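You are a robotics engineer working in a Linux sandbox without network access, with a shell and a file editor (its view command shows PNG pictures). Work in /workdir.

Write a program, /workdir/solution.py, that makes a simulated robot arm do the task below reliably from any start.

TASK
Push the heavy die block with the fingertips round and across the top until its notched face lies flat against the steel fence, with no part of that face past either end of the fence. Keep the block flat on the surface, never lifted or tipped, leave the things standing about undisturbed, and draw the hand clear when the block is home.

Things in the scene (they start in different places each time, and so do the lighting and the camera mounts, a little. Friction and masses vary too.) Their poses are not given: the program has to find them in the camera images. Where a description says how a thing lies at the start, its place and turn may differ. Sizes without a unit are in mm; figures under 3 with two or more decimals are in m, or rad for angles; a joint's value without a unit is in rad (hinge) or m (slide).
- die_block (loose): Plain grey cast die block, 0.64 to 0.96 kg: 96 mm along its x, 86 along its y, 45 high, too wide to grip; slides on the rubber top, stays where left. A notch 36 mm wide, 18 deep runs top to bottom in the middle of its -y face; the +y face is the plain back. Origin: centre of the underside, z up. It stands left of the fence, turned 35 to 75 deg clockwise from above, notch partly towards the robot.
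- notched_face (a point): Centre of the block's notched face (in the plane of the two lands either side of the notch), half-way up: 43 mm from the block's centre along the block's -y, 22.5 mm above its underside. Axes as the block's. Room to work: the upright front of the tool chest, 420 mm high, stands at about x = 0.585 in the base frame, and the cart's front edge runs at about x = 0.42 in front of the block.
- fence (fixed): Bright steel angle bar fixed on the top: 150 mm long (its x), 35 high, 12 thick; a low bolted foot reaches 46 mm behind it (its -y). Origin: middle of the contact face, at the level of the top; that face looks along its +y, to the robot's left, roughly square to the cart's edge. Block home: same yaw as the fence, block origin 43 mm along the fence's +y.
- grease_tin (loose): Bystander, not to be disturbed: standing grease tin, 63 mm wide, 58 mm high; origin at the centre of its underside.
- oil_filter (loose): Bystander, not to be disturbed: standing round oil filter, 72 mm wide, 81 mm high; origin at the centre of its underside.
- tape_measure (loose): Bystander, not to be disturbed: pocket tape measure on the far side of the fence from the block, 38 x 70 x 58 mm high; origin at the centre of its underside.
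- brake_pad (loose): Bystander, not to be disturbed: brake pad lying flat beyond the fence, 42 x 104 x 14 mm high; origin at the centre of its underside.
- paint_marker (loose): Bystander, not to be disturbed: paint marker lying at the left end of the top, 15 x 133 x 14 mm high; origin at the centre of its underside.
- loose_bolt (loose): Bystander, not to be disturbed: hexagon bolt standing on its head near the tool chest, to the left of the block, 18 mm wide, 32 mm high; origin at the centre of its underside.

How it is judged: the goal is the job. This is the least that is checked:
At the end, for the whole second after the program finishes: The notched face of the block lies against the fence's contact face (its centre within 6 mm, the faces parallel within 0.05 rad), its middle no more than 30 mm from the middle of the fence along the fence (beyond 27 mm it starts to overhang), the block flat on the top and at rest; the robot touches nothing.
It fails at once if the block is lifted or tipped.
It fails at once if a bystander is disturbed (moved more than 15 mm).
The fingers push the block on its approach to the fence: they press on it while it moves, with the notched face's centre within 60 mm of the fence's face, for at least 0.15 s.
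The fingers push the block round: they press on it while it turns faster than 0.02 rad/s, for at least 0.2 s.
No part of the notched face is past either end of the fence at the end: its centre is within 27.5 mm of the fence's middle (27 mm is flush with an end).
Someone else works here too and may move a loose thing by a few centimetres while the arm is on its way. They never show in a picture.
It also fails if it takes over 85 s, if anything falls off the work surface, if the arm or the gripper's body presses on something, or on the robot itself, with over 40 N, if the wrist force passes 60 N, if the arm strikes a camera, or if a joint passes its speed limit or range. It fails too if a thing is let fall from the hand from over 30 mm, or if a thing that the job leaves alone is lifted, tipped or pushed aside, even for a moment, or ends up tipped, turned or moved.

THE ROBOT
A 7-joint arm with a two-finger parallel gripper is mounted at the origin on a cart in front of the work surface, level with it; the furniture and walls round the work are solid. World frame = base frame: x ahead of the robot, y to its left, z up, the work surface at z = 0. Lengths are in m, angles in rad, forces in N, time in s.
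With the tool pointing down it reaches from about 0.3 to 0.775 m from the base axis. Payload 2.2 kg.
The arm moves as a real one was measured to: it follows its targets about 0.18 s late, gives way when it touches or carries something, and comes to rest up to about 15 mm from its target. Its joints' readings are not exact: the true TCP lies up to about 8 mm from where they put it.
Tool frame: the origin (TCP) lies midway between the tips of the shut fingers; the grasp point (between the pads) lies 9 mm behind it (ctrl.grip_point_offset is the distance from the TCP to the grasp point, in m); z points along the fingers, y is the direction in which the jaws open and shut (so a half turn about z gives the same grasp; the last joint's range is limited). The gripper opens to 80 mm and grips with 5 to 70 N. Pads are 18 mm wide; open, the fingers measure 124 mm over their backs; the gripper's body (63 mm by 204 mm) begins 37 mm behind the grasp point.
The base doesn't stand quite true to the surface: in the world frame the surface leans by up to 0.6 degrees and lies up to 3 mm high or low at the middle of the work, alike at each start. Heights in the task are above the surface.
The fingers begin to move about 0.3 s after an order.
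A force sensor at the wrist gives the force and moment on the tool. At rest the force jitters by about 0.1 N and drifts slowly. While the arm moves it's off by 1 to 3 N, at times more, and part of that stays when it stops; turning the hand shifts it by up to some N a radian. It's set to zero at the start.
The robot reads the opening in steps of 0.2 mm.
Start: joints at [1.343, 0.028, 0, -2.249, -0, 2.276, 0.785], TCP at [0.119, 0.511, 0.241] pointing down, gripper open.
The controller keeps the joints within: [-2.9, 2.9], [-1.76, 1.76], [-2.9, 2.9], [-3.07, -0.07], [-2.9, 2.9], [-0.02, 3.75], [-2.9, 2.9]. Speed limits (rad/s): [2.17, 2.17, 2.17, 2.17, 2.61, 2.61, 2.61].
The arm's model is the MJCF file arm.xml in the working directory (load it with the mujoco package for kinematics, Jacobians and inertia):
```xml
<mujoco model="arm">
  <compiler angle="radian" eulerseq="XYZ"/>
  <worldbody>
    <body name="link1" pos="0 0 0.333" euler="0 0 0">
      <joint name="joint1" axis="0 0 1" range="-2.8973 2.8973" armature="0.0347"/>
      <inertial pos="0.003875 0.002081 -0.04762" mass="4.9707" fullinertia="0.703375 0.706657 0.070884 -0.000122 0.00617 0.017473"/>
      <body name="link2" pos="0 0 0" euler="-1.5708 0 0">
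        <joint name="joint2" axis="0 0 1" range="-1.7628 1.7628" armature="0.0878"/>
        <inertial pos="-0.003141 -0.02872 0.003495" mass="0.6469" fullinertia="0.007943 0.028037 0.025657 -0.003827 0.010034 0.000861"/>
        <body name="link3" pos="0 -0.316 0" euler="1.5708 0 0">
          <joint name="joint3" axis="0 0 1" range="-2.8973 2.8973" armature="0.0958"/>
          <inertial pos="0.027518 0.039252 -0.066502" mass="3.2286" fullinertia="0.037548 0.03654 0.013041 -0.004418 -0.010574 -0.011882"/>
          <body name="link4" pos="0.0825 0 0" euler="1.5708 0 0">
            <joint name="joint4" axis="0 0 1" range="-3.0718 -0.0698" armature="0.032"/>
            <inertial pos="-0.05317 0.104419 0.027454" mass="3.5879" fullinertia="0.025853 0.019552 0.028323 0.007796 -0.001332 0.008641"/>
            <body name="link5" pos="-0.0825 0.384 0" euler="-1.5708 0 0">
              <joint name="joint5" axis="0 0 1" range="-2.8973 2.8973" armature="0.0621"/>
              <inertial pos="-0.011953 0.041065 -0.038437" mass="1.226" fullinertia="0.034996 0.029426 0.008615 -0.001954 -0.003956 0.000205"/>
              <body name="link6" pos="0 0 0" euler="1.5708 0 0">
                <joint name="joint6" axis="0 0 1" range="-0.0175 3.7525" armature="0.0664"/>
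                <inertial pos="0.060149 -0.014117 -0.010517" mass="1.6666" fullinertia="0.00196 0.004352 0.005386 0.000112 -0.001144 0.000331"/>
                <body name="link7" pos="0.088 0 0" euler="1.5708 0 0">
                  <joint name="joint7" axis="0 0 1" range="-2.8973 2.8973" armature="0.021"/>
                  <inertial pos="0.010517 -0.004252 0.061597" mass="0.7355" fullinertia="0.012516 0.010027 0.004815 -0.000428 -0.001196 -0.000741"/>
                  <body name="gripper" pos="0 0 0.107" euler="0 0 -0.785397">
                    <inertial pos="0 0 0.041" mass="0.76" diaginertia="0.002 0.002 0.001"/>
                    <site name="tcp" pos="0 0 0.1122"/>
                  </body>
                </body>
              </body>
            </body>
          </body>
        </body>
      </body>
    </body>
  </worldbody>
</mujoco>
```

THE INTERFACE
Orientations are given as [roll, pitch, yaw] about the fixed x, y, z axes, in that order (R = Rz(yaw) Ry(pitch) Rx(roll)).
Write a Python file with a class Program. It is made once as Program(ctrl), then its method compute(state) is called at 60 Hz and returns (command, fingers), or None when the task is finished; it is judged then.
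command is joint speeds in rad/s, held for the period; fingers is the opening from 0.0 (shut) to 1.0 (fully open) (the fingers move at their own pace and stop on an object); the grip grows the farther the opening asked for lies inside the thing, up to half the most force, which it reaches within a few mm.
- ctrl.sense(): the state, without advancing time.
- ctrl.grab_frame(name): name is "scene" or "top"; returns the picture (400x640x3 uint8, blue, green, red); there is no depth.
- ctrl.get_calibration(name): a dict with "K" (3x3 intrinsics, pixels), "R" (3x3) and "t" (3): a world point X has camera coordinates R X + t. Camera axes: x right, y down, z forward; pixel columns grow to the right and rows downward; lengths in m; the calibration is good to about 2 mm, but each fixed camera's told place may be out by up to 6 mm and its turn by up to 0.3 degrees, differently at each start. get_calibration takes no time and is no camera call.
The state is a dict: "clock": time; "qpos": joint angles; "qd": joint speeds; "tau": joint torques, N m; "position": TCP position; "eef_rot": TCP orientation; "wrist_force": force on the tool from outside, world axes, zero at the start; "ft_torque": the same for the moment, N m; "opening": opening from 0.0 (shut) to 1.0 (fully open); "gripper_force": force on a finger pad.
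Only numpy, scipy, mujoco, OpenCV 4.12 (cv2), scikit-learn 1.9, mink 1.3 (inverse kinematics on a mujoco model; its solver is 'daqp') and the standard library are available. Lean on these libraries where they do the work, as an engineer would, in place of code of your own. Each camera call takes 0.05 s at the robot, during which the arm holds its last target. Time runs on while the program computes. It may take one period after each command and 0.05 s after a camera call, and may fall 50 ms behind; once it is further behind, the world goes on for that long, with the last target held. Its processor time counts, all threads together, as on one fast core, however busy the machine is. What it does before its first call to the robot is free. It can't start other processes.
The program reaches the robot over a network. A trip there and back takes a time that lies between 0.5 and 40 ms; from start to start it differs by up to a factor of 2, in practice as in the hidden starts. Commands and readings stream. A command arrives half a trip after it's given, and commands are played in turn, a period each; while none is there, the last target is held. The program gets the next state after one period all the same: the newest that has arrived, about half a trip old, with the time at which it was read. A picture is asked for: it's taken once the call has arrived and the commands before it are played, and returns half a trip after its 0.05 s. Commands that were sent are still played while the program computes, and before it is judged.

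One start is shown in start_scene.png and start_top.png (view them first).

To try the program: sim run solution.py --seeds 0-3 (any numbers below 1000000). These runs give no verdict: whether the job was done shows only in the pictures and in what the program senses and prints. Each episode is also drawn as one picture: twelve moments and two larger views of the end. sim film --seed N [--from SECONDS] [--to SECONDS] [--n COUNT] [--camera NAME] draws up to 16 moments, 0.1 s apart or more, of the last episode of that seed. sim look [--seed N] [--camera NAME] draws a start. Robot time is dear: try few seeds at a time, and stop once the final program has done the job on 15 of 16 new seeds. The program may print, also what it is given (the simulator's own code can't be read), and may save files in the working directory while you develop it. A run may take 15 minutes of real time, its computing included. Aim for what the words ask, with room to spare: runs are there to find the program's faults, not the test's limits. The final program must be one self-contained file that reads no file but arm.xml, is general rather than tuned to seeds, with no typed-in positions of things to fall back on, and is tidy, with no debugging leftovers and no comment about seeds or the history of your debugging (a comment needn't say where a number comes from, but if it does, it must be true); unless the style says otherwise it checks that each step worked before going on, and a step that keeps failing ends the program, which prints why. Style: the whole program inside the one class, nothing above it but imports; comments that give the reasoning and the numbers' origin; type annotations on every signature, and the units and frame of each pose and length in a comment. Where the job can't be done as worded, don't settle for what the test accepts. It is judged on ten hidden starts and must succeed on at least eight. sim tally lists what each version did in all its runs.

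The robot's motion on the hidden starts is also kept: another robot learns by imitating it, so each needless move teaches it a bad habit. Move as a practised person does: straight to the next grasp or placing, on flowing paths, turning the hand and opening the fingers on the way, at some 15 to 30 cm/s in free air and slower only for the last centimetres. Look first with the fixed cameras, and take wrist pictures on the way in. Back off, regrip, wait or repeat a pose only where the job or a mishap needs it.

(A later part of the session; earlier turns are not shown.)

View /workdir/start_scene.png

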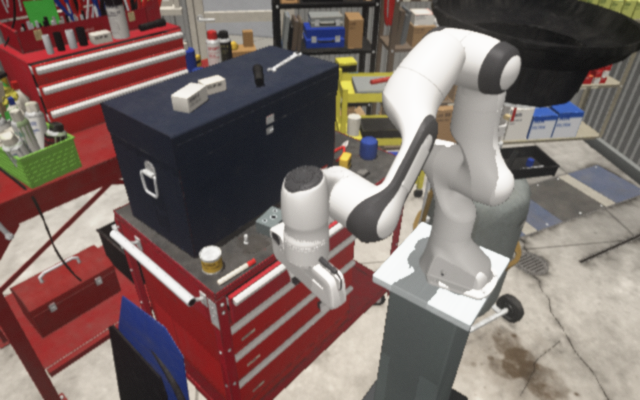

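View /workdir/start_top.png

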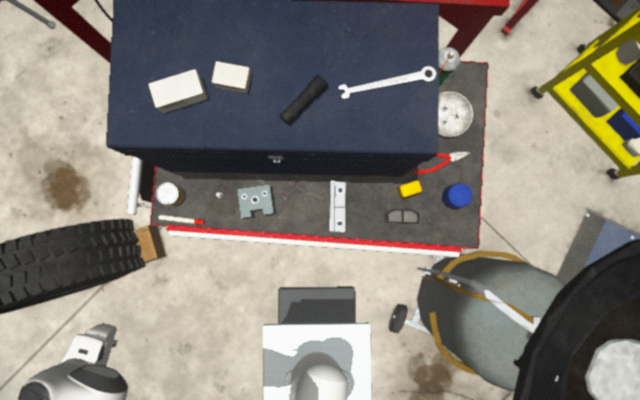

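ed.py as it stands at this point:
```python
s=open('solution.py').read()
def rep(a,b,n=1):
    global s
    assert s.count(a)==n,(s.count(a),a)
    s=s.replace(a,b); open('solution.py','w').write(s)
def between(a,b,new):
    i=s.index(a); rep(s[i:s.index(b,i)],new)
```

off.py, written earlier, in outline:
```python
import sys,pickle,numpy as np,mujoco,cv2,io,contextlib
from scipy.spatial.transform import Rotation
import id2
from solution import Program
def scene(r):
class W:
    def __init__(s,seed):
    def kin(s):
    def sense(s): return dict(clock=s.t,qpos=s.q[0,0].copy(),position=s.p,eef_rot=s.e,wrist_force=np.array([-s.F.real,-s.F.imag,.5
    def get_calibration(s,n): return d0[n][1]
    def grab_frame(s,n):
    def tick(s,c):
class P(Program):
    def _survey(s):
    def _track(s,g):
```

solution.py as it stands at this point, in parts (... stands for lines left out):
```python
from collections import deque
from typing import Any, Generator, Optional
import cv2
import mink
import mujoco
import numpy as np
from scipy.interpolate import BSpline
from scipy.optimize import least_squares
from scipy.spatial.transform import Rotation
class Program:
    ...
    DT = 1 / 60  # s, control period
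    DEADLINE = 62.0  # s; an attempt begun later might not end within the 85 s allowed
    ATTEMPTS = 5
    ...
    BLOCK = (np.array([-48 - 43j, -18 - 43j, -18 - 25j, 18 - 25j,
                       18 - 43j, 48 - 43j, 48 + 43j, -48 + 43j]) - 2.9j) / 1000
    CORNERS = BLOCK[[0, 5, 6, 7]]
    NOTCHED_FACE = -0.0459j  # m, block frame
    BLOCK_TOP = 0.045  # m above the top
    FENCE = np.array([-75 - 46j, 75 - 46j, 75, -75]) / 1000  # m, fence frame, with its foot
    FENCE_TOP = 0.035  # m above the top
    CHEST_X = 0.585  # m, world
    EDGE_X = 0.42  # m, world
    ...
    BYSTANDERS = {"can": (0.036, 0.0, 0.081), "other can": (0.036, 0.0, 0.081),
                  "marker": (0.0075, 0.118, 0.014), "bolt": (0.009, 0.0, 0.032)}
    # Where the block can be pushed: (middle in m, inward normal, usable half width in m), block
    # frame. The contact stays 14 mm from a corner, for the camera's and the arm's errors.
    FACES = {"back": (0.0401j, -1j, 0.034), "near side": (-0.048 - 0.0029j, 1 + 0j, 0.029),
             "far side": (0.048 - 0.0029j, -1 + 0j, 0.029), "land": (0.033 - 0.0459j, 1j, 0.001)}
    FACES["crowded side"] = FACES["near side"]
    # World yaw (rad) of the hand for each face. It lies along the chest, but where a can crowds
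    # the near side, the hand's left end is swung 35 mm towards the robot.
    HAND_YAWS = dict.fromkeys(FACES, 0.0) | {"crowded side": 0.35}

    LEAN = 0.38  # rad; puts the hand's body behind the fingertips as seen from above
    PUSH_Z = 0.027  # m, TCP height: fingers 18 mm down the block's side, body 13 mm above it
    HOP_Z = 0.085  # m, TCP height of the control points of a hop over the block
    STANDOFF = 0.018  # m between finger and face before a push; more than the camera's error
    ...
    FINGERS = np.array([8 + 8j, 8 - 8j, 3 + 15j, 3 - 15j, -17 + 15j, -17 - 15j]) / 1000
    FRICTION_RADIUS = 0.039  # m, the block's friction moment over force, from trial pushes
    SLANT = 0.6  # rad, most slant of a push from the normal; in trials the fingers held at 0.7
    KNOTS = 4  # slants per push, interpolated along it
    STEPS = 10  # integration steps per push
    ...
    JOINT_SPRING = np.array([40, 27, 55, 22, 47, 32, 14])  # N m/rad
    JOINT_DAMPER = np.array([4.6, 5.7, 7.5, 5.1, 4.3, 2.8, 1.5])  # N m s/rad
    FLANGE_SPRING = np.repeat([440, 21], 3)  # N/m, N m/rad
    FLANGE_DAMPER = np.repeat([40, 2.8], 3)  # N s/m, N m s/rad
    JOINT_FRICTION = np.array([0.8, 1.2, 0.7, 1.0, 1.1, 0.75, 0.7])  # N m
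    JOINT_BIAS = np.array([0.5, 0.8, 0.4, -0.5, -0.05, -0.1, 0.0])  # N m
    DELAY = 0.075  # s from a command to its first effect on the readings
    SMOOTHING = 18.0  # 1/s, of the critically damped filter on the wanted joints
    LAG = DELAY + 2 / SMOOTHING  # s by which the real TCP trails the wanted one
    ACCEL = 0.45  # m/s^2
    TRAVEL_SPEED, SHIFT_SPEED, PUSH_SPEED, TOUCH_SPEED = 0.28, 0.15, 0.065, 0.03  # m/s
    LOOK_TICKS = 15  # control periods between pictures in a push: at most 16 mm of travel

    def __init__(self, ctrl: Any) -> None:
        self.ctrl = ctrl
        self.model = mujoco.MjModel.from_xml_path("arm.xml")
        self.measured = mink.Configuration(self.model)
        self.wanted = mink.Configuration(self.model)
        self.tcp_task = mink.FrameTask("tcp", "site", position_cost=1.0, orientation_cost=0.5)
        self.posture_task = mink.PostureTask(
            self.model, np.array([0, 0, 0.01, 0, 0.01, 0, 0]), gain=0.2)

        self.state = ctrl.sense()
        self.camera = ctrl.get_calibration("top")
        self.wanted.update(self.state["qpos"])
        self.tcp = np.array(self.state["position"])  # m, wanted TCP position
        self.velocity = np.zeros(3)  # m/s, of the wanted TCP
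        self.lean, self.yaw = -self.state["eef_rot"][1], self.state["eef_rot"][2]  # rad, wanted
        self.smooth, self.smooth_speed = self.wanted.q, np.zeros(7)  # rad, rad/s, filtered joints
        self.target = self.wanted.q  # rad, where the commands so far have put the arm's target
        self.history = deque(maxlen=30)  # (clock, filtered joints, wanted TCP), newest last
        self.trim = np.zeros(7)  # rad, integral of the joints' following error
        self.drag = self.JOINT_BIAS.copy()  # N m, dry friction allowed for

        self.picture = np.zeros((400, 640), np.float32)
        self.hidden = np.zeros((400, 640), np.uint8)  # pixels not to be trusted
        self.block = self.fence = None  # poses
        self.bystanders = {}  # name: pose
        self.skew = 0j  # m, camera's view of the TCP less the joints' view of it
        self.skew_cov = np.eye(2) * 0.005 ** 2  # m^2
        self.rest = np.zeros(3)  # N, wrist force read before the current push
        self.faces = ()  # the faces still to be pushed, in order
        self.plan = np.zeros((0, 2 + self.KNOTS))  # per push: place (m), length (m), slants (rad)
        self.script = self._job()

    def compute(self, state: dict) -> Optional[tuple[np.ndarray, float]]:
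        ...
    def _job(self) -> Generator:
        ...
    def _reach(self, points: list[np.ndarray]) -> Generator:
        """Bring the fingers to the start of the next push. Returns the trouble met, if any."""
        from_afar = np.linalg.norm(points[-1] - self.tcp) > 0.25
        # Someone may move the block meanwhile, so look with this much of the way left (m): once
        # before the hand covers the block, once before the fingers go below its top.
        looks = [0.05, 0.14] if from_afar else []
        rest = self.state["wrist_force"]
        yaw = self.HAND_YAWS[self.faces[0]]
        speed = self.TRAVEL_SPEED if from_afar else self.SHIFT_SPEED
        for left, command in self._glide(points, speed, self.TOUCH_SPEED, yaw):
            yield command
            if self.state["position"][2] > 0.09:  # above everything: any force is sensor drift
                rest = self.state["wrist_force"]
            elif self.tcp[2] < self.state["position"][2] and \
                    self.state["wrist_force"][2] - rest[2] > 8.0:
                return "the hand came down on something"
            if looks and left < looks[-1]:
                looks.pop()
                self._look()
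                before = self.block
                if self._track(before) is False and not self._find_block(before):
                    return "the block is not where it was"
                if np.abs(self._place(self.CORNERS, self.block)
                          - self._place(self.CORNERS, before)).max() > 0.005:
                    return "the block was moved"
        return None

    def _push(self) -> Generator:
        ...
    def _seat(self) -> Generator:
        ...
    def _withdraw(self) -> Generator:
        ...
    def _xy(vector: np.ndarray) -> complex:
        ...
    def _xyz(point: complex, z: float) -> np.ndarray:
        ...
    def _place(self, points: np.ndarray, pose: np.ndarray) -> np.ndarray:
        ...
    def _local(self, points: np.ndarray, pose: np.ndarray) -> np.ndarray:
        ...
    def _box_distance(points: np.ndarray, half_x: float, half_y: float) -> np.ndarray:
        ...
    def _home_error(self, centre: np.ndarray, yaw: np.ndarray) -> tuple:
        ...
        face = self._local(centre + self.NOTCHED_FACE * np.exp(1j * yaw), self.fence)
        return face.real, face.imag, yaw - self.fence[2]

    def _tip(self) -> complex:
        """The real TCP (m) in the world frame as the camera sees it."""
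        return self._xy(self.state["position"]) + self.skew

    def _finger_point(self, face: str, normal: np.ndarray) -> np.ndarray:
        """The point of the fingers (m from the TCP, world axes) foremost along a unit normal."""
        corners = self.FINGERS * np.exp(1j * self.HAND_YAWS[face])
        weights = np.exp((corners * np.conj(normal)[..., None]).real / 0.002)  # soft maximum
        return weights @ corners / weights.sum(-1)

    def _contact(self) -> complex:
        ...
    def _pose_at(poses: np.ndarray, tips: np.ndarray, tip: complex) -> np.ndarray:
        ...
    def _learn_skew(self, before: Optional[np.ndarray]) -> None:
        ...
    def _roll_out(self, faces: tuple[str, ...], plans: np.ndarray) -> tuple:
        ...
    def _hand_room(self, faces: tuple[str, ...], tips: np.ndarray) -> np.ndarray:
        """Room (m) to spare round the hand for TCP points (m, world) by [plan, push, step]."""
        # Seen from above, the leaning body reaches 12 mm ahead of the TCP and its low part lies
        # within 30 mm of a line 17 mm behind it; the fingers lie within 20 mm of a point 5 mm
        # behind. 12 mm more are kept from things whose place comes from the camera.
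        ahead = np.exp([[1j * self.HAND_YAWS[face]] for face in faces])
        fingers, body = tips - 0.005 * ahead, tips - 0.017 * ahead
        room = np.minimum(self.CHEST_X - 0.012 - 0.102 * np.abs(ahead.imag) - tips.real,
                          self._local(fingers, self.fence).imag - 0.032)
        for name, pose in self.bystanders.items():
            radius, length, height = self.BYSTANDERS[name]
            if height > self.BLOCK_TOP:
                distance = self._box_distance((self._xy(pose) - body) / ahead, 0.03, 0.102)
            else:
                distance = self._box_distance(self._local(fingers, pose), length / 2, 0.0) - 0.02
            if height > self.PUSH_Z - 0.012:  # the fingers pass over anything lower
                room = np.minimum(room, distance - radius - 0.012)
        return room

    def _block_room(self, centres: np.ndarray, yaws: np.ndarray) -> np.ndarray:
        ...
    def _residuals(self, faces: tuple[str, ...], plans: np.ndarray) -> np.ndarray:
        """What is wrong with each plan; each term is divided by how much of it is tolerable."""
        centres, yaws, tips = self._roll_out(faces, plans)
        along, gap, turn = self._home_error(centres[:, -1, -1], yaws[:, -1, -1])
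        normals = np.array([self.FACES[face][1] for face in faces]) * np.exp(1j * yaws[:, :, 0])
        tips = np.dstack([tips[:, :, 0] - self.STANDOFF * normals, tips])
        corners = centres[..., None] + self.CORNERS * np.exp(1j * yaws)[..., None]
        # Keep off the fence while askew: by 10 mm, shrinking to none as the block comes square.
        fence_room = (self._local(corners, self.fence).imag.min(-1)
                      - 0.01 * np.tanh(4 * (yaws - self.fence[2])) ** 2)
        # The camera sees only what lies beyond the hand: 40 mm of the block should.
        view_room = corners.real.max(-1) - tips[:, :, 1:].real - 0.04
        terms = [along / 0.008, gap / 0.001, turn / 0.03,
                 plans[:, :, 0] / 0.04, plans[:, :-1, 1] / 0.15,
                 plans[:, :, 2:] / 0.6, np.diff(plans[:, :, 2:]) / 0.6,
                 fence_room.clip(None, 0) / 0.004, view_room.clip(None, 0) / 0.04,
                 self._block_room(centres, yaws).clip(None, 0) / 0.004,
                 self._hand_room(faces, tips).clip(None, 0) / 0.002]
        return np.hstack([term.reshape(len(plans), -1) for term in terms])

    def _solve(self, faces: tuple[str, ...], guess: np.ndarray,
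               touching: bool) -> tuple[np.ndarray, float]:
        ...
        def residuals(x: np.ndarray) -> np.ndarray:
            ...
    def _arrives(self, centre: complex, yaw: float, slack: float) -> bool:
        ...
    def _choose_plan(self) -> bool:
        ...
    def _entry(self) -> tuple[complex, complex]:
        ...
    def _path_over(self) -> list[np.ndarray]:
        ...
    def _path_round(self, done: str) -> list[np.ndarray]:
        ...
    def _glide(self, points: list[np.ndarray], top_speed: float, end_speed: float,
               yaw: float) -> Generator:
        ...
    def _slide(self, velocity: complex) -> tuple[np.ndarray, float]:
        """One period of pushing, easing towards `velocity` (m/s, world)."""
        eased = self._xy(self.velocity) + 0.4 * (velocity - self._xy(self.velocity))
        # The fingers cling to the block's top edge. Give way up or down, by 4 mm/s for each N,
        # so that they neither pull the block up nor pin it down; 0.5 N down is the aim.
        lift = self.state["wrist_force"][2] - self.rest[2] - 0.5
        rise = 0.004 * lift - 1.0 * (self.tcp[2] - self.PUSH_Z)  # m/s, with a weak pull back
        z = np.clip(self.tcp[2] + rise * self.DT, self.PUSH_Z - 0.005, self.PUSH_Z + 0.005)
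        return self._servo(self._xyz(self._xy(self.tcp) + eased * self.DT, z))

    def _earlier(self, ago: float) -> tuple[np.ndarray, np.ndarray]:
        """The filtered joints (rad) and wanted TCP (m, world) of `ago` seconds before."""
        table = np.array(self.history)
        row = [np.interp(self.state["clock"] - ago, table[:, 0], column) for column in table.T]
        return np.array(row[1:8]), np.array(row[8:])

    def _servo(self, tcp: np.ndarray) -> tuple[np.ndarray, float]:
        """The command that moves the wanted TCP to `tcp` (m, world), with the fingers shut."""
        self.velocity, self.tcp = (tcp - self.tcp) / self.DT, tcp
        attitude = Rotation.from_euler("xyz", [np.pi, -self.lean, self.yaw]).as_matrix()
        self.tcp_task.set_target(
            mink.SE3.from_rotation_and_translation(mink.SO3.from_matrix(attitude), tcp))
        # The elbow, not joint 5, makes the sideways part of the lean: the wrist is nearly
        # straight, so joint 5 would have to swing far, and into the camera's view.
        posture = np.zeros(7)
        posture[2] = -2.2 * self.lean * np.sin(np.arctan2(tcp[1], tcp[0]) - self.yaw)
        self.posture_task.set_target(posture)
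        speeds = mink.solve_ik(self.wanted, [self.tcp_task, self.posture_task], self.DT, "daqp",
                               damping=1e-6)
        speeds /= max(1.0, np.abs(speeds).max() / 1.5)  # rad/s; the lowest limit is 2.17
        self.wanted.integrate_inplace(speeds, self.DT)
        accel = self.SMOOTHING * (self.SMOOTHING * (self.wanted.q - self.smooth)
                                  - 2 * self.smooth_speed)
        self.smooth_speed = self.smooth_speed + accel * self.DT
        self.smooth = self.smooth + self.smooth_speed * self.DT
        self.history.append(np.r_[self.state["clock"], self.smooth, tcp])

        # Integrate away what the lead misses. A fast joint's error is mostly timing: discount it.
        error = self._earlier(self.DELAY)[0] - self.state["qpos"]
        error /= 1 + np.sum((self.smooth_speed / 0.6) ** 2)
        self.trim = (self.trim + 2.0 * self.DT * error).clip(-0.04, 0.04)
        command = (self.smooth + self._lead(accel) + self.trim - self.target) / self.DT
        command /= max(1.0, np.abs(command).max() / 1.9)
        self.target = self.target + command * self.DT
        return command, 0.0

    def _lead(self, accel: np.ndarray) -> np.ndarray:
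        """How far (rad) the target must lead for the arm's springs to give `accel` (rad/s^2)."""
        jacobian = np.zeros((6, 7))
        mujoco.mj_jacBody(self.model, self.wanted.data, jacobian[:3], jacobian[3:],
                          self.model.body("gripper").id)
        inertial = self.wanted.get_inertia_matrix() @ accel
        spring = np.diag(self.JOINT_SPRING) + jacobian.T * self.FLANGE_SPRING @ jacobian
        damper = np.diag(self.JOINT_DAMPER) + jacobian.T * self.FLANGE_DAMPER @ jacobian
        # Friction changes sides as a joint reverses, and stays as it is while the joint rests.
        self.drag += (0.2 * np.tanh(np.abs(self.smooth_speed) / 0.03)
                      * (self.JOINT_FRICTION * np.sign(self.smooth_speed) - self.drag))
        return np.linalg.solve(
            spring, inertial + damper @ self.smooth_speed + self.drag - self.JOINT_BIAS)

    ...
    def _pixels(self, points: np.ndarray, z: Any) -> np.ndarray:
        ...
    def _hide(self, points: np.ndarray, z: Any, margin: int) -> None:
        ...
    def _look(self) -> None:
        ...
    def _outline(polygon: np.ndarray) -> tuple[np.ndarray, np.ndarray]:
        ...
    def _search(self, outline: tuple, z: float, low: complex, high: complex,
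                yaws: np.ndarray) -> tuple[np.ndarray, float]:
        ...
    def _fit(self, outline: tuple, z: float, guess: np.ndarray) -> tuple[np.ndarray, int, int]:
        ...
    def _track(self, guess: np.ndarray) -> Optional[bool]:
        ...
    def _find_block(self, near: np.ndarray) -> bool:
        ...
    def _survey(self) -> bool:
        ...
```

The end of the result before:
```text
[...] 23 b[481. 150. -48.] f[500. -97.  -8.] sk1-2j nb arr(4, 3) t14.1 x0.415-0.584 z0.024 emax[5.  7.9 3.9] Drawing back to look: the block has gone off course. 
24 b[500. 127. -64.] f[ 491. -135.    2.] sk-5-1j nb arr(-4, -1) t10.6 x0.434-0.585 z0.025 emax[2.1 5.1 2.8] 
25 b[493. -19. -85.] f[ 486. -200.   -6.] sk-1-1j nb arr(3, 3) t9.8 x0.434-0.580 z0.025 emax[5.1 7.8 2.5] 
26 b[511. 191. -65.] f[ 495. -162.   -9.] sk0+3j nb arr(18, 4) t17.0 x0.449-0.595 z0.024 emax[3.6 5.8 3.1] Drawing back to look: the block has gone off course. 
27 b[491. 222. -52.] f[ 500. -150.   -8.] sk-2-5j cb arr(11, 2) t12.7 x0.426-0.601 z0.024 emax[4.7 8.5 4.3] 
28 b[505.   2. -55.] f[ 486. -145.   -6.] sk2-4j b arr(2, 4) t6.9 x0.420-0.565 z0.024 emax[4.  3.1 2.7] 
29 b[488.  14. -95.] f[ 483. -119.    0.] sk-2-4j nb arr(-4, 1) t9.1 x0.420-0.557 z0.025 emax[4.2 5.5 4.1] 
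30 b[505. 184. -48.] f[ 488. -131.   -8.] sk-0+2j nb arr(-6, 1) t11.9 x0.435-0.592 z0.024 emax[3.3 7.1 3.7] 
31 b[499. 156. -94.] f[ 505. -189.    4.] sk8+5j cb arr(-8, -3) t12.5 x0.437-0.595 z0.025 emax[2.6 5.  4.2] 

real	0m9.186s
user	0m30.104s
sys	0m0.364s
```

```bash
cd /workdir; python - <<'E'
from ed import *
between("    # World yaw (rad) of the hand for each","    LEAN =","\n")
rep("self.HAND_YAWS[face]","self._hand_yaw(face)",2)
rep("self.HAND_YAWS[self.faces[0]]","self._hand_yaw(self.faces[0])")
rep("    def _finger_point(",'''    def _hand_yaw(self, face: str) -> float:
        """World yaw (rad) of the hand for a push on `face`; at 0 it lies along the chest.

        Square to the fence, the flat of the finger helps to hold the block square. Where a can
        crowds the near side, the hand's left end is swung 45 mm towards the robot.
        """
        return {"back": self.fence[2], "crowded side": 0.45}.get(face, 0.0)

    def _finger_point(''')
rep("along, gap, turn = self._home_error(centres[:, -1, -1], yaws[:, -1, -1])","""along, gap, turn = self._home_error(centres[:, -1], yaws[:, -1])
        # Lining up over the last 60 mm or so leaves the slant free for corrections there.
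        nearness = np.exp(-gap.clip(0) / 0.06) * np.sqrt(plans[:, -1, 1:2] / 0.2)""")
rep("along / 0.008, gap / 0.001, turn / 0.03,","along[:, -1] / 0.008, gap[:, -1] / 0.002, turn[:, -1] / 0.04,\n                 nearness * along / 0.015, nearness * turn / 0.25,")
E
export OMP_NUM_THREADS=1 OPENBLAS_NUM_THREADS=1; python off.py 0 32
cat > tr.py <<'E'
from off import *
np.set_printoptions(precision=1,suppress=True,linewidth=200)
w=W(int(sys.argv[1])); p=P(w); i=0
while (r:=p.compute(w.sense())) is not None and not w.arr:
    w.tick(r[0]); i+=1
    if i%8==0 and i>140: print(f'{w.t:.2f}',p.script.gi_yieldfrom.__name__,w.b*[1e3,1e3,57.3],p.velocity*1e3,'e',(p.state['position']-id2.MJ(p._earlier(p.DELAY)[0],0)[3][:3]*0-id2.D.site_xpos[0])*1e3,f'{w.F:.1f} {p.skew*1e3:.0f}',(p.plan[0]*([1e3,1e3]+[57.3]*4)).round())
E
python tr.py 4
```

```text
0 b[476. 191. -45.] f[ 499. -157.   -9.] sk-3+0j nb arr(1, 0) t12.7 x0.410-0.595 z0.025 emax[3.1 4.  3. ] 
1 b[522.  61. -72.] f[495. -48.  -7.] sk0+2j fb arr(0, 0) t23.5 x0.439-0.589 z0.025 emax[3.6 8.5 3.3] Drawing back to look: the block has gone off course. Drawing back to look: the block has gone off course. 
2 b[480. 136. -55.] f[ 489. -152.    6.] sk4-1j nb arr(2, 0) t11.3 x0.415-0.567 z0.025 emax[4.8 6.  3.8] 
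3 b[504.   4. -72.] f[ 484. -162.    6.] sk1-2j nb arr(0, 0) t10.3 x0.426-0.576 z0.024 emax[5.1 5.8 7.2] 
4 b[479. 138. -75.] f[ 507. -118.   10.] sk1+7j nb arr(6, 0) t11.6 x0.418-0.563 z0.025 emax[4.2 6.8 4.1] 
5 b[478. 157. -47.] f[ 496. -157.    8.] sk-6+0j nb arr(2, 0) t11.4 x0.412-0.564 z0.024 emax[3.5 6.4 3.9] 
6 b[524. 195. -52.] f[483. -64. -10.] sk-0+6j cb arr(2, 0) t15.7 x0.438-0.590 z0.025 emax[2.8 7.4 3.7] Drawing back to look: the block has gone off course. 
7 b[486.  58. -47.] f[498. -56.   6.] sk2+2j nb arr(-2, 0) t8.7 x0.420-0.563 z0.025 emax[4.7 5.3 4.5] 
8 b[514. 206. -74.] f[491. -42.  -4.] sk3-0j cb arr(1, 0) t11.3 x0.444-0.587 z0.025 emax[2.  4.2 4. ] 
9 b[514. 166. -45.] f[ 505. -154.    2.] sk-9+6j b arrNone t11.3 x0.441-0.592 z0.025 emax[6.1 4.7 2.7] Drawing back to look: the block has gone off course. Stopped: no pushes found that bring the block home clear of everything. 
10 b[482. 113. -89.] f[ 507. -167.    7.] sk-3-4j nb arr(7, 0) t11.5 x0.424-0.572 z0.024 emax[4.8 7.1 3.7] 
11 b[476.  18. -44.] f[ 485. -120.    2.] sk7-0j nb arr(-1, 0) t11.5 x0.410-0.563 z0.025 emax[3.7 4.3 2.6] Drawing back to look: the fingers are off the face. 
12 b[484.  71. -83.] f[489. -49.  -6.] sk-0+2j lb arr(-2, 0) t12.7 x0.420-0.561 z0.025 emax[5.  5.6 2.3] Drawing back to look: the fingers are off the face. 
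13 b[497. 193. -73.] f[489. -70.  -9.] sk8-1j nb arr(-2, 0) t14.9 x0.438-0.586 z0.024 emax[3.1 6.4 3.5] Drawing back to look: the block has gone off course. 
14 b[518. 147. -65.] f[ 504. -142.    4.] sk12-4j nb arr(-3, 0) t11.4 x0.447-0.597 z0.025 emax[4.2 9.9 3.1] 
15 b[477. 129. -88.] f[500. -69.  -3.] sk-3+9j nb arr(-2, 0) t10.4 x0.415-0.567 z0.025 emax[5.  9.2 3.8] 
16 b[492. 142. -95.] f[ 497. -131.   -8.] sk-6-3j nb arr(1, 0) t12.0 x0.432-0.585 z0.025 emax[3.3 7.4 3.4] 
17 b[493.  36. -75.] f[ 504. -174.    1.] sk-0-10j nb arr(2, 0) t9.8 x0.433-0.576 z0.025 emax[5.3 7.9 4. ] 
18 b[519. 227. -95.] f[490. -82.   8.] sk0+0j cb arr(-1, 0) t12.7 x0.418-0.579 z0.025 emax[2.5 3.8 3.5] 
19 b[478.  61. -56.] f[493. -52.  -5.] sk-3+2j nb arr(5, 0) t8.4 x0.413-0.559 z0.021 emax[ 6.4 15.   6.4] 
20 b[501.  86. -92.] f[ 489. -126.   -8.] sk-0+1j nb arr(2, 0) t14.6 x0.438-0.585 z0.025 emax[2.6 5.2 3. ] Drawing back to look: the block has gone off course. 
21 b[479. 144. -41.] f[ 502. -103.    4.] sk3+3j nb arr(-8, 0) t10.4 x0.413-0.580 z0.025 emax[3.6 4.8 6.5] 
22 b[508.  99. -41.] f[ 492. -168.   -8.] sk2+5j b arr(0, 0) t9.1 x0.423-0.570 z0.025 emax[2.4 5.  4. ] 
23 b[481. 150. -48.] f[500. -97.  -8.] sk1-2j nb arr(2, 0) t10.6 x0.415-0.585 z0.025 emax[5. 7. 4.] 
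24 b[500. 127. -64.] f[ 491. -135.    2.] sk-5-1j nb arr(0, 0) t10.7 x0.432-0.584 z0.025 emax[2.  5.1 2.9] 
25 b[493. -19. -85.] f[ 486. -200.   -6.] sk-1-1j nb arr(-1, 0) t10.3 x0.432-0.574 z0.025 emax[4.2 7.  2.3] 
26 b[511. 191. -65.] f[ 495. -162.   -9.] sk0+3j nb arr(0, 0) t12.6 x0.447-0.592 z0.025 emax[3.9 7.9 3.2] 
27 b[491. 222. -52.] f[ 500. -150.   -8.] sk-2-5j cb arr(2, 0) t13.1 x0.426-0.600 z0.025 emax[ 4.6 10.3  3.5] 
28 b[505.   2. -55.] f[ 486. -145.   -6.] sk2-4j b arr(-11, 0) t7.0 x0.422-0.565 z0.024 emax[3.7 3.7 2.8] 
29 b[488.  14. -95.] f[ 483. -119.    0.] sk-2-4j lb arr(-15, 1) t11.8 x0.418-0.581 z0.024 emax[4.9 4.  5.1] 
30 b[505. 184. -48.] f[ 488. -131.   -8.] sk-0+2j nb arr(-1, 0) t12.0 x0.439-0.588 z0.025 emax[2.6 7.1 3.6] 
31 b[499. 156. -94.] f[ 505. -189.    4.] sk8+5j cb arr(0, 0) t12.9 x0.436-0.587 z0.025 emax[2.7 4.8 4. ] 
2.55 _reach [479.  137.9 -75.1] [   0.     0.  -158.8] e [ 1.4  0.1 -3.3] 0.0+0.0j 0+0j [-18.  54.  -2.  -3.  -3.  -2.]
2.68 _reach [479.  137.9 -75.1] [  4.3 -16.  -95.5] e [-0.8 -0.2  0.2] 0.0+0.0j 0+0j [-18.  54.  -2.  -3.  -3.  -2.]
2.82 _reach [479.  137.9 -75.1] [  3.1 -11.7  -0.4] e [ 0.1 -0.6  2.3] 0.0+0.0j 0+0j [-18.  54.  -2.  -3.  -3.  -2.]
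3.00 _push [479.  137.9 -75.1] [  7.3 -28.8  -1.8] e [ 0.4 -2.5  0.2] 0.0+0.0j 0+0j [-19.  54.  -2.  -3.  -3.  -2.]
3.18 _push [479.  137.9 -75.1] [  7.6 -29.   -1.6] e [-0.1 -0.6  1.4] 0.0+0.0j 0+0j [-18.  53.  -2.  -3.  -3.  -2.]
3.32 _push [479.  137.9 -75.1] [  7.9 -28.9  -1.4] e [ 0.  -1.   0.7] 0.0+0.0j 0+0j [-18.  53.  -2.  -3.  -3.  -2.]
3.50 _push [479.  137.9 -75.1] [ -2.3 -30.6  -1.2] e [-0.1  0.4  0.5] 0.0+0.0j 0+0j [-19.  53.  -2.  -3.  -3.  -2.]
3.63 _push [479.  137.9 -75.1] [ -7.9 -31.5  -1. ] e [ 0.8 -0.1  0.4] 0.0+0.0j 0+0j [-19.  53.  -2.  -3.  -3.  -2.]
3.82 _push [479.  137.9 -75.1] [ -8.5 -35.6  -0.9] e [ 0.4  0.  -0.2] 0.0+0.0j 0+0j [-19.  52.  -2.  -3.  -3.  -2.]
3.95 _push [479.1 137.4 -74.5] [ -8.7 -36.7   1. ] e [ 0.3  1.2 -0.6] -0.1-0.6j 0+0j [-19.  52.  -2.  -3.  -3.  -2.]
4.13 _push [479.  136.3 -73.1] [ -8.2 -38.    0.9] e [0.4 4.8 0.2] -0.2-3.3j 0+0j [-21.  50.  -2.  -2.  -2.  -2.]
4.27 _push [479.1 134.8 -71.4] [ -8.1 -38.2   0.8] e [0.4 6.8 0.9] 0.2-3.5j 0+0j [-21.  50.  -2.  -2.  -2.  -2.]
4.45 _push [479.8 130.5 -66.6] [ -5.7 -62.7   0.7] e [-0.9  5.1  0.8] 0.7-3.5j -2+5j [-21.  45.  -1.  -1.  -2.  -1.]
4.58 _push [480.8 126.7 -62.5] [ -5.5 -64.7   0.6] e [-1.4  5.   0.4] 1.0-3.5j -2+5j [-21.  45.  -1.  -1.  -2.  -1.]
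4.77 _push [483.2 120.1 -54.9] [  6.9 -64.6   0.5] e [-2.3  1.1 -0.2] 1.3-3.3j -2+5j [-21.  34.  -1.  -1.  -1.  -1.]
4.90 _push [485.1 116.2 -50.3] [  7.4 -64.6   0.5] e [-2.7  2.  -0.4] 1.7-3.2j -2+5j [-21.  34.  -1.  -1.  -1.  -1.]
5.08 _push [488.3 110.8 -43.5] [ 21.2 -61.4   0.4] e [-2.9 -0.3 -0.8] 1.9-3.0j -2+5j [-18.  25.  -1.  -1.  -1.  -1.]
5.22 _push [490.9 107.6 -39.2] [ 21.6 -61.3   0.4] e [-3.6  1.1 -1.1] 2.4-2.8j -2+5j [-18.  25.  -1.  -1.  -1.  -1.]
5.40 _push [495.8 102.1 -33.2] [ 27.5 -47.6   0.3] e [-3.4 -1.  -1.4] 2.7-2.9j -2+5j [-18.  14.  -0.  -0.  -0.  -0.]
5.58 _reach [499.9  98.1 -28.5] [ 22.9 -43.2   0.4] e [-5.2  0.7 -1.5] 2.7-2.7j -0+6j [ -9. 173.  -2.  -2.  -1.  -1.]
5.72 _reach [502.9  95.3 -24.9] [-55.7  32.6   0.8] e [-4.7 -1.5 -1.3] 2.7-2.6j -0+6j [ -9. 173.  -2.  -2.  -1.  -1.]
5.85 _reach [503.2  94.9 -24.3] [-21.4  99.7   0.6] e [-1.9 -1.7 -0.5] 0.2-0.4j -0+6j [ -9. 173.  -2.  -2.  -1.  -1.]
5.98 _reach [503.2  94.9 -24.3] [ 45.4 142.9   0.2] e [ 3.1 -5.3  0.7] 0.0+0.0j -0+6j [ -9. 173.  -2.  -2.  -1.  -1.]
6.12 _reach [503.2  94.9 -24.3] [ 62.  136.5   0. ] e [ 2.6 -9.6  1.3] 0.0+0.0j -0+6j [ -9. 173.  -2.  -2.  -1.  -1.]
6.25 _reach [503.2  94.9 -24.3] [ 62.2 110.2   0. ] e [ 1.1 -9.   1.9] 0.0+0.0j -0+6j [ -9. 173.  -2.  -2.  -1.  -1.]
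6.38 _reach [503.2  94.9 -24.3] [84.6 42.7  0. ] e [ 1.2 -5.6  1.4] 0.0+0.0j -0+6j [ -9. 173.  -2.  -2.  -1.  -1.]
6.52 _reach [503.2  94.9 -24.3] [149.9   6.3   0. ] e [ 1.  -2.1  0.4] 0.0+0.0j -0+6j [ -9. 173.  -2.  -2.  -1.  -1.]
6.65 _reach [503.2  94.9 -24.3] [144.3 -40.8  -0. ] e [-0.7  0.6 -0.3] 0.0+0.0j -0+6j [ -9. 173.  -2.  -2.  -1.  -1.]
6.78 _reach [503.2  94.9 -24.3] [120.8 -60.9   0. ] e [-1.3  3.  -1. ] 0.0+0.0j -0+6j [ -9. 173.  -2.  -2.  -1.  -1.]
6.92 _reach [503.2  94.9 -24.3] [ 26.1 -68.1   0. ] e [-0.3  2.9 -1.2] 0.0+0.0j -0+6j [ -9. 173.  -2.  -2.  -1.  -1.]
7.10 _push [503.2  94.9 -24.3] [-10.4 -23.5  -1.9] e [ 3.1 -0.  -1. ] 0.0+0.0j -0+6j [-11. 170.   9.   4.  -0.   1.]
7.23 _push [503.2  94.9 -24.3] [-12.1 -27.4  -1.7] e [ 3.1 -0.6 -1.1] 0.0+0.0j -0+6j [-11. 170.   9.   4.  -0.   1.]
7.42 _push [503.2  94.9 -24.3] [-12.2 -27.4  -1.5] e [ 3.4  0.7 -1.1] 0.0+0.0j -0+6j [ -5. 177. -27. -21. -18.   1.]
7.55 _push [503.2  94.9 -24.3] [-12.3 -27.4  -1.3] e [ 3.4  0.7 -1.6] 0.0+0.0j -0+6j [ -5. 177. -27. -21. -18.   1.]
7.73 _push [503.2  94.9 -24.3] [-28.6 -15.9  -1.1] e [ 1.3 -0.6 -0.9] 0.0+0.0j -0+6j [ -5. 178. -28. -20. -16.  -1.]
7.87 _push [502.6  94.4 -23.6] [-29.9 -15.    0.9] e [ 1.  -0.3  0.5] -2.5-1.9j -0+6j [ -5. 178. -28. -20. -16.  -1.]
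8.05 _push [501.6  93.9 -22.3] [-54.3 -33.    0.8] e [2.1 1.9 3.1] -3.0-1.7j 1+7j [ -6. 176. -22. -22. -10.  -2.]
8.18 _push [500.   92.4 -20.2] [-55.4 -33.9   0.7] e [4.9 4.1 4.1] -2.8-2.5j 1+7j [ -6. 176. -22. -22. -10.  -2.]
8.37 _push [495.1  87.2 -13.4] [-50.7 -40.6   0.6] e [2.4 3.8 3. ] -2.5-2.8j 1+8j [ -6. 170. -19. -22.  -8.  -2.]
8.50 _push [491.9  83.1  -8.5] [-50.6 -40.8   0.6] e [2.7 4.7 2.1] -2.2-3.1j 1+8j [ -6. 170. -19. -22.  -8.  -2.]
8.68 _push [487.8  76.5  -1.1] [-19.1 -61.9   0.5] e [-0.2  3.   1. ] -1.8-3.3j 1+8j [ -7. 154.  -1.  -3.  -4.  -3.]
8.87 _push [486.   69.1   4.3] [-10.5 -63.4   0.4] e [-0.6  5.1  0.2] -0.8-4.0j 1+8j [ -2. 143.   0.  -0.  -3.  -6.]
9.00 _push [485.3  63.    8.1] [  1.6 -64.9   0.4] e [-2.5  3.2 -0.4] -0.3-4.1j 1+8j [ -2. 143.   0.  -0.  -3.  -6.]
9.18 _push [485.3  54.   10.2] [ 10.8 -63.7   0.3] e [-3.4  5.2 -0.9] 0.2-4.4j 1+8j [  4. 130.  -1.  -2.  -4.  -5.]
9.32 _push [485.5  46.4   9.8] [ 15.8 -63.1   0.3] e [-3.4  3.3 -1. ] 0.2-4.4j 1+8j [  4. 130.  -1.  -2.  -4.  -5.]
9.50 _push [487.5  36.1   9.9] [ 13.1 -63.7   0.2] e [-3.6  3.6 -1.2] 1.0-4.3j 1+8j [  3. 113.  -1.  -2.  -4.  -5.]
9.63 _push [488.9  28.6   9.9] [ 12.3 -63.8   0.2] e [-3.5  2.4 -1.1] 1.0-4.3j 1+8j [  3. 113.  -1.  -2.  -4.  -5.]
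9.82 _push [490.5  18.    9.7] [  6.7 -64.6   0.2] e [-3.7  1.7 -1.1] 0.5-4.4j 1+8j [ 2. 95. -3. -4. -3. -3.]
9.95 _push [491.7  10.7   9.9] [  5.9 -64.7   0.2] e [-3.8  1.5 -1. ] 0.7-4.3j 1+8j [ 2. 95. -3. -4. -3. -3.]
10.13 _push [493.1   0.2  10. ] [  7.8 -64.5   0.1] e [-3.4  0.2 -0.7] 0.7-4.3j 1+8j [ 3. 78. -3. -4. -4. -4.]
10.27 _push [494.   -6.8   9.9] [  8.  -64.5   0.1] e [-3.4  1.2 -0.4] 0.7-4.3j 1+8j [ 3. 78. -3. -4. -4. -4.]
10.45 _push [495.6 -17.3   9.8] [  7.7 -64.5   0.1] e [-2.8 -0.5 -0.1] 0.8-4.3j 1+8j [ 2. 62. -3. -3. -4. -3.]
10.58 _push [496.8 -24.1   9.9] [  7.7 -64.5   0.1] e [-2.6  1.1  0.1] 0.8-4.3j 1+8j [ 2. 62. -3. -3. -4. -3.]
10.77 _push [498.5 -34.5   9.7] [  8.1 -64.5   0.1] e [-1.8 -0.7 -0.2] 0.5-4.4j 0+8j [ 2. 45. -2. -3. -3. -2.]
10.90 _push [499.7 -41.3   9.7] [  8.1 -64.5   0.1] e [-1.7  1.1 -0.8] 0.6-4.4j 0+8j [ 2. 45. -2. -3. -3. -2.]
11.08 _push [501.6 -51.6   9.9] [  7.6 -62.5   0.1] e [-1.  -0.6 -1.3] 0.8-4.3j 0+8j [ 2. 28. -2. -3. -3. -2.]
11.27 _push [503.  -61.    9.8] [  6.4 -49.9   0.1] e [-1.   1.7 -1.4] 0.7-4.3j -0+8j [ 1. 12. -1. -2. -2. -1.]
11.40 _push [503.9 -67.9   9.7] [  4.7 -31.5   0. ] e [-0.6 -0.8 -1.3] 0.4-4.4j -0+8j [ 1. 12. -1. -2. -2. -1.]
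```

```bash
cd /workdir; python - <<'E'
from ed import *
rep('''        lift = self.state["wrist_force"][2] - self.rest[2] - 0.5
        rise = 0.004 * lift - 1.0 * (self.tcp[2] - self.PUSH_Z)  # m/s, with a weak pull back
''','''        force = self.state["wrist_force"] - self.rest
        rise = 0.004 * (force[2] - 0.5) - (self.tcp[2] - self.PUSH_Z)  # m/s, with a weak pull back
''')
rep("        return self._servo(self._xyz(self._xy(self.tcp) + eased * self.DT, z))","""        # Brace against most of the block's drag, but stay soft against anything harder.
        load = 0.8 * force[:2] / max(1.0, np.linalg.norm(force[:2]) / 5.0)
        return self._servo(self._xyz(self._xy(self.tcp) + eased * self.DT, z), load)""")
rep('''    def _servo(self, tcp: np.ndarray) -> tuple[np.ndarray, float]:
        """The command that moves the wanted TCP to `tcp` (m, world), with the fingers shut."""
''','''    def _servo(self, tcp: np.ndarray, load: np.ndarray | float = 0.0) -> tuple[np.ndarray, float]:
        """The command for a wanted TCP (m, world) under a level `load` (N, world); fingers shut."""
        self.load += 0.15 * (load - self.load)
''')
rep("        self.drag = self.JOINT_BIAS.copy()","        self.load = np.zeros(2)  # N, world x and y, smoothed force on the fingers allowed for\n        self.drag = self.JOINT_BIAS.copy()")
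rep('''        return np.linalg.solve(
            spring, inertial + damper @ self.smooth_speed + self.drag - self.JOINT_BIAS)''','''        return np.linalg.solve(spring, inertial + damper @ self.smooth_speed + self.drag
                               - self.JOINT_BIAS - self.load @ jacobian[:2])''')
rep("0.065, 0.03  #","0.07, 0.035  #"); rep("at most 16 mm","at most 18 mm")
E
sed -i 's/if i%8==0 and i>140/if i%15==0 and i>140/' tr.py
export OMP_NUM_THREADS=1 OPENBLAS_NUM_THREADS=1; python off.py 0 32 | tee o.txt | cut -c1-190; for s in $(grep Draw o.txt | cut -d' ' -f1 | head -5); do echo $s; python tr.py $s | grep -m1 -B9 Draw; done
```

```text
0 b[476. 191. -45.] f[ 499. -157.   -9.] sk-3+0j nb arr(0, 0) t12.0 x0.409-0.594 z0.025 emax[2.1 3.2 3.1] 
1 b[522.  61. -72.] f[495. -48.  -7.] sk0+2j fb arr(-2, 0) t22.9 x0.423-0.590 z0.025 emax[4.4 5.1 4. ] Drawing back to look: the block has gone off course. Drawing back to look: the block ha
2 b[480. 136. -55.] f[ 489. -152.    6.] sk4-1j nb arr(0, 0) t10.2 x0.415-0.569 z0.025 emax[4.1 4.7 3.9] 
3 b[504.   4. -72.] f[ 484. -162.    6.] sk1-2j nb arr(-8, 0) t9.3 x0.419-0.577 z0.024 emax[5.5 3.6 7.8] 
4 b[479. 138. -75.] f[ 507. -118.   10.] sk1+7j nb arr(-1, 0) t14.5 x0.419-0.568 z0.024 emax[6.  5.4 3.7] Drawing back to look: the block has gone off course. 
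5 b[478. 157. -47.] f[ 496. -157.    8.] sk-6+0j nb arr(2, 0) t10.8 x0.412-0.565 z0.025 emax[3.2 4.2 3.9] 
6 b[524. 195. -52.] f[483. -64. -10.] sk-0+6j cb arr(5, 0) t11.0 x0.441-0.593 z0.025 emax[2.1 4.8 3.7] 
7 b[486.  58. -47.] f[498. -56.   6.] sk2+2j nb arr(3, 0) t8.4 x0.420-0.565 z0.021 emax[4.8 7.2 5.7] 
8 b[514. 206. -74.] f[491. -42.  -4.] sk3-0j cb arr(1, 0) t10.6 x0.443-0.587 z0.025 emax[2.4 3.3 4. ] 
9 b[514. 166. -45.] f[ 505. -154.    2.] sk-9+6j b arr(20, 1) t9.3 x0.441-0.589 z0.025 emax[3.4 3.9 2.8] 
10 b[482. 113. -89.] f[ 507. -167.    7.] sk-3-4j nb arr(4, 0) t10.9 x0.425-0.573 z0.025 emax[3.3 5.5 3.8] 
11 b[476.  18. -44.] f[ 485. -120.    2.] sk7-0j nb arr(-1, 0) t10.9 x0.410-0.561 z0.025 emax[2.9 2.9 1.5] Drawing back to look: the fingers are off the face. 
12 b[484.  71. -83.] f[489. -49.  -6.] sk-0+2j lb arr(-1, 0) t12.1 x0.421-0.563 z0.025 emax[4.1 4.7 2. ] Drawing back to look: the fingers are off the face. 
13 b[497. 193. -73.] f[489. -70.  -9.] sk8-1j nb arr(-3, 0) t10.3 x0.438-0.584 z0.025 emax[2.1 5.1 3.6] 
14 b[518. 147. -65.] f[ 504. -142.    4.] sk12-4j nb arr(-2, 0) t10.9 x0.448-0.595 z0.025 emax[3.3 6.4 3.2] 
15 b[477. 129. -88.] f[500. -69.  -3.] sk-3+9j nb arr(3, 0) t9.9 x0.417-0.573 z0.025 emax[2.7 6.3 3.9] 
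16 b[492. 142. -95.] f[ 497. -131.   -8.] sk-6-3j nb arr(0, 0) t14.7 x0.433-0.587 z0.024 emax[2.6 5.4 3.5] Drawing back to look: the block has gone off course. 
17 b[493.  36. -75.] f[ 504. -174.    1.] sk-0-10j nb arr(-4, 0) t9.3 x0.435-0.582 z0.025 emax[3.8 6.9 3.1] 
18 b[519. 227. -95.] f[490. -82.   8.] sk0+0j cb arr(-18, -3) t18.5 x0.416-0.580 z0.025 emax[2.9 3.5 3.6] Drawing back to look: the block has been out of sight too long. 
19 b[478.  61. -56.] f[493. -52.  -5.] sk-3+2j nb arr(8, 0) t7.9 x0.413-0.562 z0.020 emax[ 5.6 14.9  6.7] 
20 b[501.  86. -92.] f[ 489. -126.   -8.] sk-0+1j nb arr(1, 0) t13.9 x0.439-0.586 z0.024 emax[2.6 3.6 3. ] Drawing back to look: the block has gone off course. 
21 b[479. 144. -41.] f[ 502. -103.    4.] sk3+3j nb arr(-3, 0) t13.6 x0.413-0.581 z0.024 emax[2.8 4.  7. ] Drawing back to look: the block has gone off course. 
22 b[508.  99. -41.] f[ 492. -168.   -8.] sk2+5j b arr(0, 0) t8.7 x0.423-0.570 z0.025 emax[2.4 4.3 4. ] 
23 b[481. 150. -48.] f[500. -97.  -8.] sk1-2j nb arr(2, 0) t9.8 x0.415-0.585 z0.025 emax[4.2 4.7 4.2] 
24 b[500. 127. -64.] f[ 491. -135.    2.] sk-5-1j nb arr(-3, 0) t10.2 x0.430-0.584 z0.025 emax[2.1 3.2 3. ] 
25 b[493. -19. -85.] f[ 486. -200.   -6.] sk-1-1j nb arr(3, 0) t9.7 x0.434-0.577 z0.025 emax[2.5 4.8 2.4] 
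26 b[511. 191. -65.] f[ 495. -162.   -9.] sk0+3j nb arr(0, 0) t15.6 x0.447-0.595 z0.024 emax[3.2 5.6 2.9] Drawing back to look: the block has gone off course. 
27 b[491. 222. -52.] f[ 500. -150.   -8.] sk-2-5j cb arr(1, 0) t12.8 x0.426-0.601 z0.024 emax[3.8 6.3 2.6] 
28 b[505.   2. -55.] f[ 486. -145.   -6.] sk2-4j b arr(-12, 0) t6.7 x0.421-0.565 z0.024 emax[2.6 3.2 2.4] 
29 b[488.  14. -95.] f[ 483. -119.    0.] sk-2-4j lb arr(-16, 0) t10.9 x0.414-0.576 z0.025 emax[3.5 2.5 4.5] 
30 b[505. 184. -48.] f[ 488. -131.   -8.] sk-0+2j nb arr(-4, 0) t11.2 x0.437-0.588 z0.024 emax[3.4 4.5 3.7] 
31 b[499. 156. -94.] f[ 505. -189.    4.] sk8+5j cb arr(-3, 0) t12.8 x0.431-0.583 z0.025 emax[2.1 3.2 4.3] 
1
7.40 _reach [505.2 171.3 -59.4] [ 21.9 148.3   6.4] e [-2.9  1.3  0.7] 0.0+0.0j -0+4j [-23. 194. -26.   1.  15.  20.]
7.65 _reach [505.2 171.3 -59.4] [ 21.8 148.2  -7.3] e [-2.2  0.8  0.8] 0.0+0.0j -0+4j [-23. 194. -26.   1.  15.  20.]
7.90 _reach [505.2 171.3 -59.4] [ 15.2 103.5 -41. ] e [-0.5  0.2 -0.7] 0.0+0.0j -0+4j [-23. 194. -26.   1.  15.  20.]
8.15 _reach [505.2 171.3 -59.4] [   0.     0.  -122.7] e [-0.1  0.2 -0.9] 0.0+0.0j -0+4j [-23. 194. -26.   1.  15.  20.]
8.40 _reach [505.2 171.3 -59.4] [-27.6 -14.2 -70. ] e [-0.6  0.7 -0.5] 0.0+0.0j -0+4j [-23. 194. -26.   1.  15.  20.]
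8.70 _push [505.2 171.3 -59.4] [-30.  -17.6  -1.7] e [ 0.9  0.4 -0.8] 0.0+0.0j -0+4j [-20. 195. -33.  -3.   1.  23.]
9.00 _push [505.2 171.3 -59.4] [-30.3 -17.6  -1.3] e [-0.3 -0.8 -2.1] 0.0+0.0j -0+4j [-19. 195. -34.  -2.  -3.  24.]
9.30 _push [503.  170.1 -57.8] [-43.2   2.8   0.7] e [2.2 1.3 3.5] -3.6-1.4j -0+4j [-19. 195. -34.  -2.  -3.  25.]
9.60 _push [494.9 166.5 -49.5] [-45.3  -0.3   0.5] e [-0.5  1.3  2.3] -3.4-1.7j -0+4j [-18. 190. -34.  -1.  -3.  22.]
Drawing back to look: the block has gone off course.
4
5.35 _reach [506.1  93.5 -27.2] [-44.8  22.2   0.9] e [-2.5 -1.6 -0.5] 3.2-2.4j -1+6j [ -9. 172.  -3.  -3.  -1.  -1.]
5.60 _reach [506.9  92.7 -26.1] [ 28.7 134.2   0.4] e [ 2.  -1.4  0.2] 0.0+0.0j -1+6j [ -9. 172.  -3.  -3.  -1.  -1.]
5.85 _reach [506.9  92.7 -26.1] [ 69.5 132.9   0. ] e [ 0.1 -5.7  1.4] 0.0+0.0j -1+6j [ -9. 172.  -3.  -3.  -1.  -1.]
6.10 _reach [506.9  92.7 -26.1] [100.9  27.8  -0. ] e [-0.5 -1.6  0.8] 0.0+0.0j -1+6j [ -9. 172.  -3.  -3.  -1.  -1.]
6.35 _reach [506.9  92.7 -26.1] [142.  -48.4  -0. ] e [-2.   2.6 -0.5] 0.0+0.0j -1+6j [ -9. 172.  -3.  -3.  -1.  -1.]
6.60 _reach [506.9  92.7 -26.1] [ 20.6 -70.6   0. ] e [-0.9  3.9 -1.1] 0.0+0.0j -1+6j [ -9. 172.  -3.  -3.  -1.  -1.]
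6.90 _push [506.9  92.7 -26.1] [  8.4 -69.3  -1.7] e [ 2.4  0.5 -1.1] 0.0+0.0j -8-3j [-18. 166.  30.  22.   7.   6.]
7.20 _push [506.9  92.7 -26.1] [-57.5 -39.7  -1.3] e [ 4.6 -0.1 -1.2] 0.0+0.0j -7-1j [ -6. 172. -19.  -5.  -2.  -8.]
7.50 _push [499.   85.6 -19.9] [-46.1 -23.5   0.6] e [4.4 4.3 2.6] -3.0-2.8j -7-1j [  1. 171. -32. -13.  -8. -17.]
Drawing back to look: the block has gone off course.
11
2.60 _reach [476.4  18.5 -44.1] [   0.    -0.  -115.6] e [-0.1  0.8  0.2] 0.0+0.0j 0+0j [-19.  27.  -3.  -3.  -3.  -3.]
2.90 _reach [476.4  18.5 -44.1] [   0.     0.  -157.6] e [-0.3  0.6 -1.2] 0.0+0.0j 0+0j [-19.  27.  -3.  -3.  -3.  -3.]
3.15 _reach [476.4  18.5 -44.1] [ 17.8 -17.3  -1.8] e [2.2 4.1 0.9] 0.0+0.0j 0+0j [-19.  27.  -3.  -3.  -3.  -3.]
Drawing back to look: the fingers are off the face.
12
2.60 _reach [484.   71.  -83.3] [ 39.6 -64.4 -96.7] e [-3.5  1.3 -0.9] 0.0+0.0j 0+0j [-1. 48. -4. -4. -3. -1.]
2.90 _reach [484.   71.  -83.3] [   0.     0.  -174.6] e [-3.8 -0.9 -1. ] 0.0+0.0j 0+0j [-1. 48. -4. -4. -3. -1.]
3.15 _reach [484.   71.  -83.3] [ 17.3   2.  -95.9] e [-3.2 -0.7 -1.5] 0.0+0.0j 0+0j [-1. 48. -4. -4. -3. -1.]
Drawing back to look: the fingers are off the face.
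16
5.05 _push [502.4 104.  -44. ] [ 16.  -67.7   0.2] e [-1.1  0.9 -1. ] 2.0-2.6j -4-2j [-15.  36.  -3.  -4.  -5.  -4.]
5.35 _push [509.3  97.3 -32.5] [ 31.6 -61.9   0.1] e [-1.3  0.7 -1.2] 2.7-2.4j -4-2j [-14.  27.  -1.  -2.  -2.  -2.]
5.65 _push [519.   91.1 -22.2] [ 40.  -47.7   0.1] e [-1.6  0.9 -1. ] 3.5-1.6j -5-2j [-13.  13.  -0.  -0.  -0.  -0.]
5.95 _reach [529.7  87.3 -13.6] [ 36.1 -33.9   0.2] e [-0.6  0.6  0.2] 3.8-1.0j -5-2j [ -4. 175.  -0.  -0.  -0.   0.]
6.20 _reach [532.6  86.3 -10.9] [-46.2  88.7   0.2] e [0.7 1.1 0.5] 0.1-0.0j -5-2j [ -4. 175.  -0.  -0.  -0.   0.]
6.45 _reach [532.6  86.3 -10.9] [ 25.5 147.8   0. ] e [ 2.4 -1.2  1.8] 0.0+0.0j -5-2j [ -4. 175.  -0.  -0.  -0.   0.]
6.70 _reach [532.6  86.3 -10.9] [50.1 68.5  0. ] e [1.1 0.3 1.7] 0.0+0.0j -5-2j [ -4. 175.  -0.  -0.  -0.   0.]
6.95 _reach [532.6  86.3 -10.9] [149.  -17.5   0. ] e [2.2 0.8 1.1] 0.0+0.0j -5-2j [ -4. 175.  -0.  -0.  -0.   0.]
7.20 _reach [532.6  86.3 -10.9] [119. -44.   0.] e [2.1 1.3 1.2] 0.0+0.0j -5-2j [ -4. 175.  -0.  -0.  -0.   0.]
Drawing back to look: the block has gone off course.
Exception ignored on flushing sys.stdout:
BrokenPipeError: [Errno 32] Broken pipe
```

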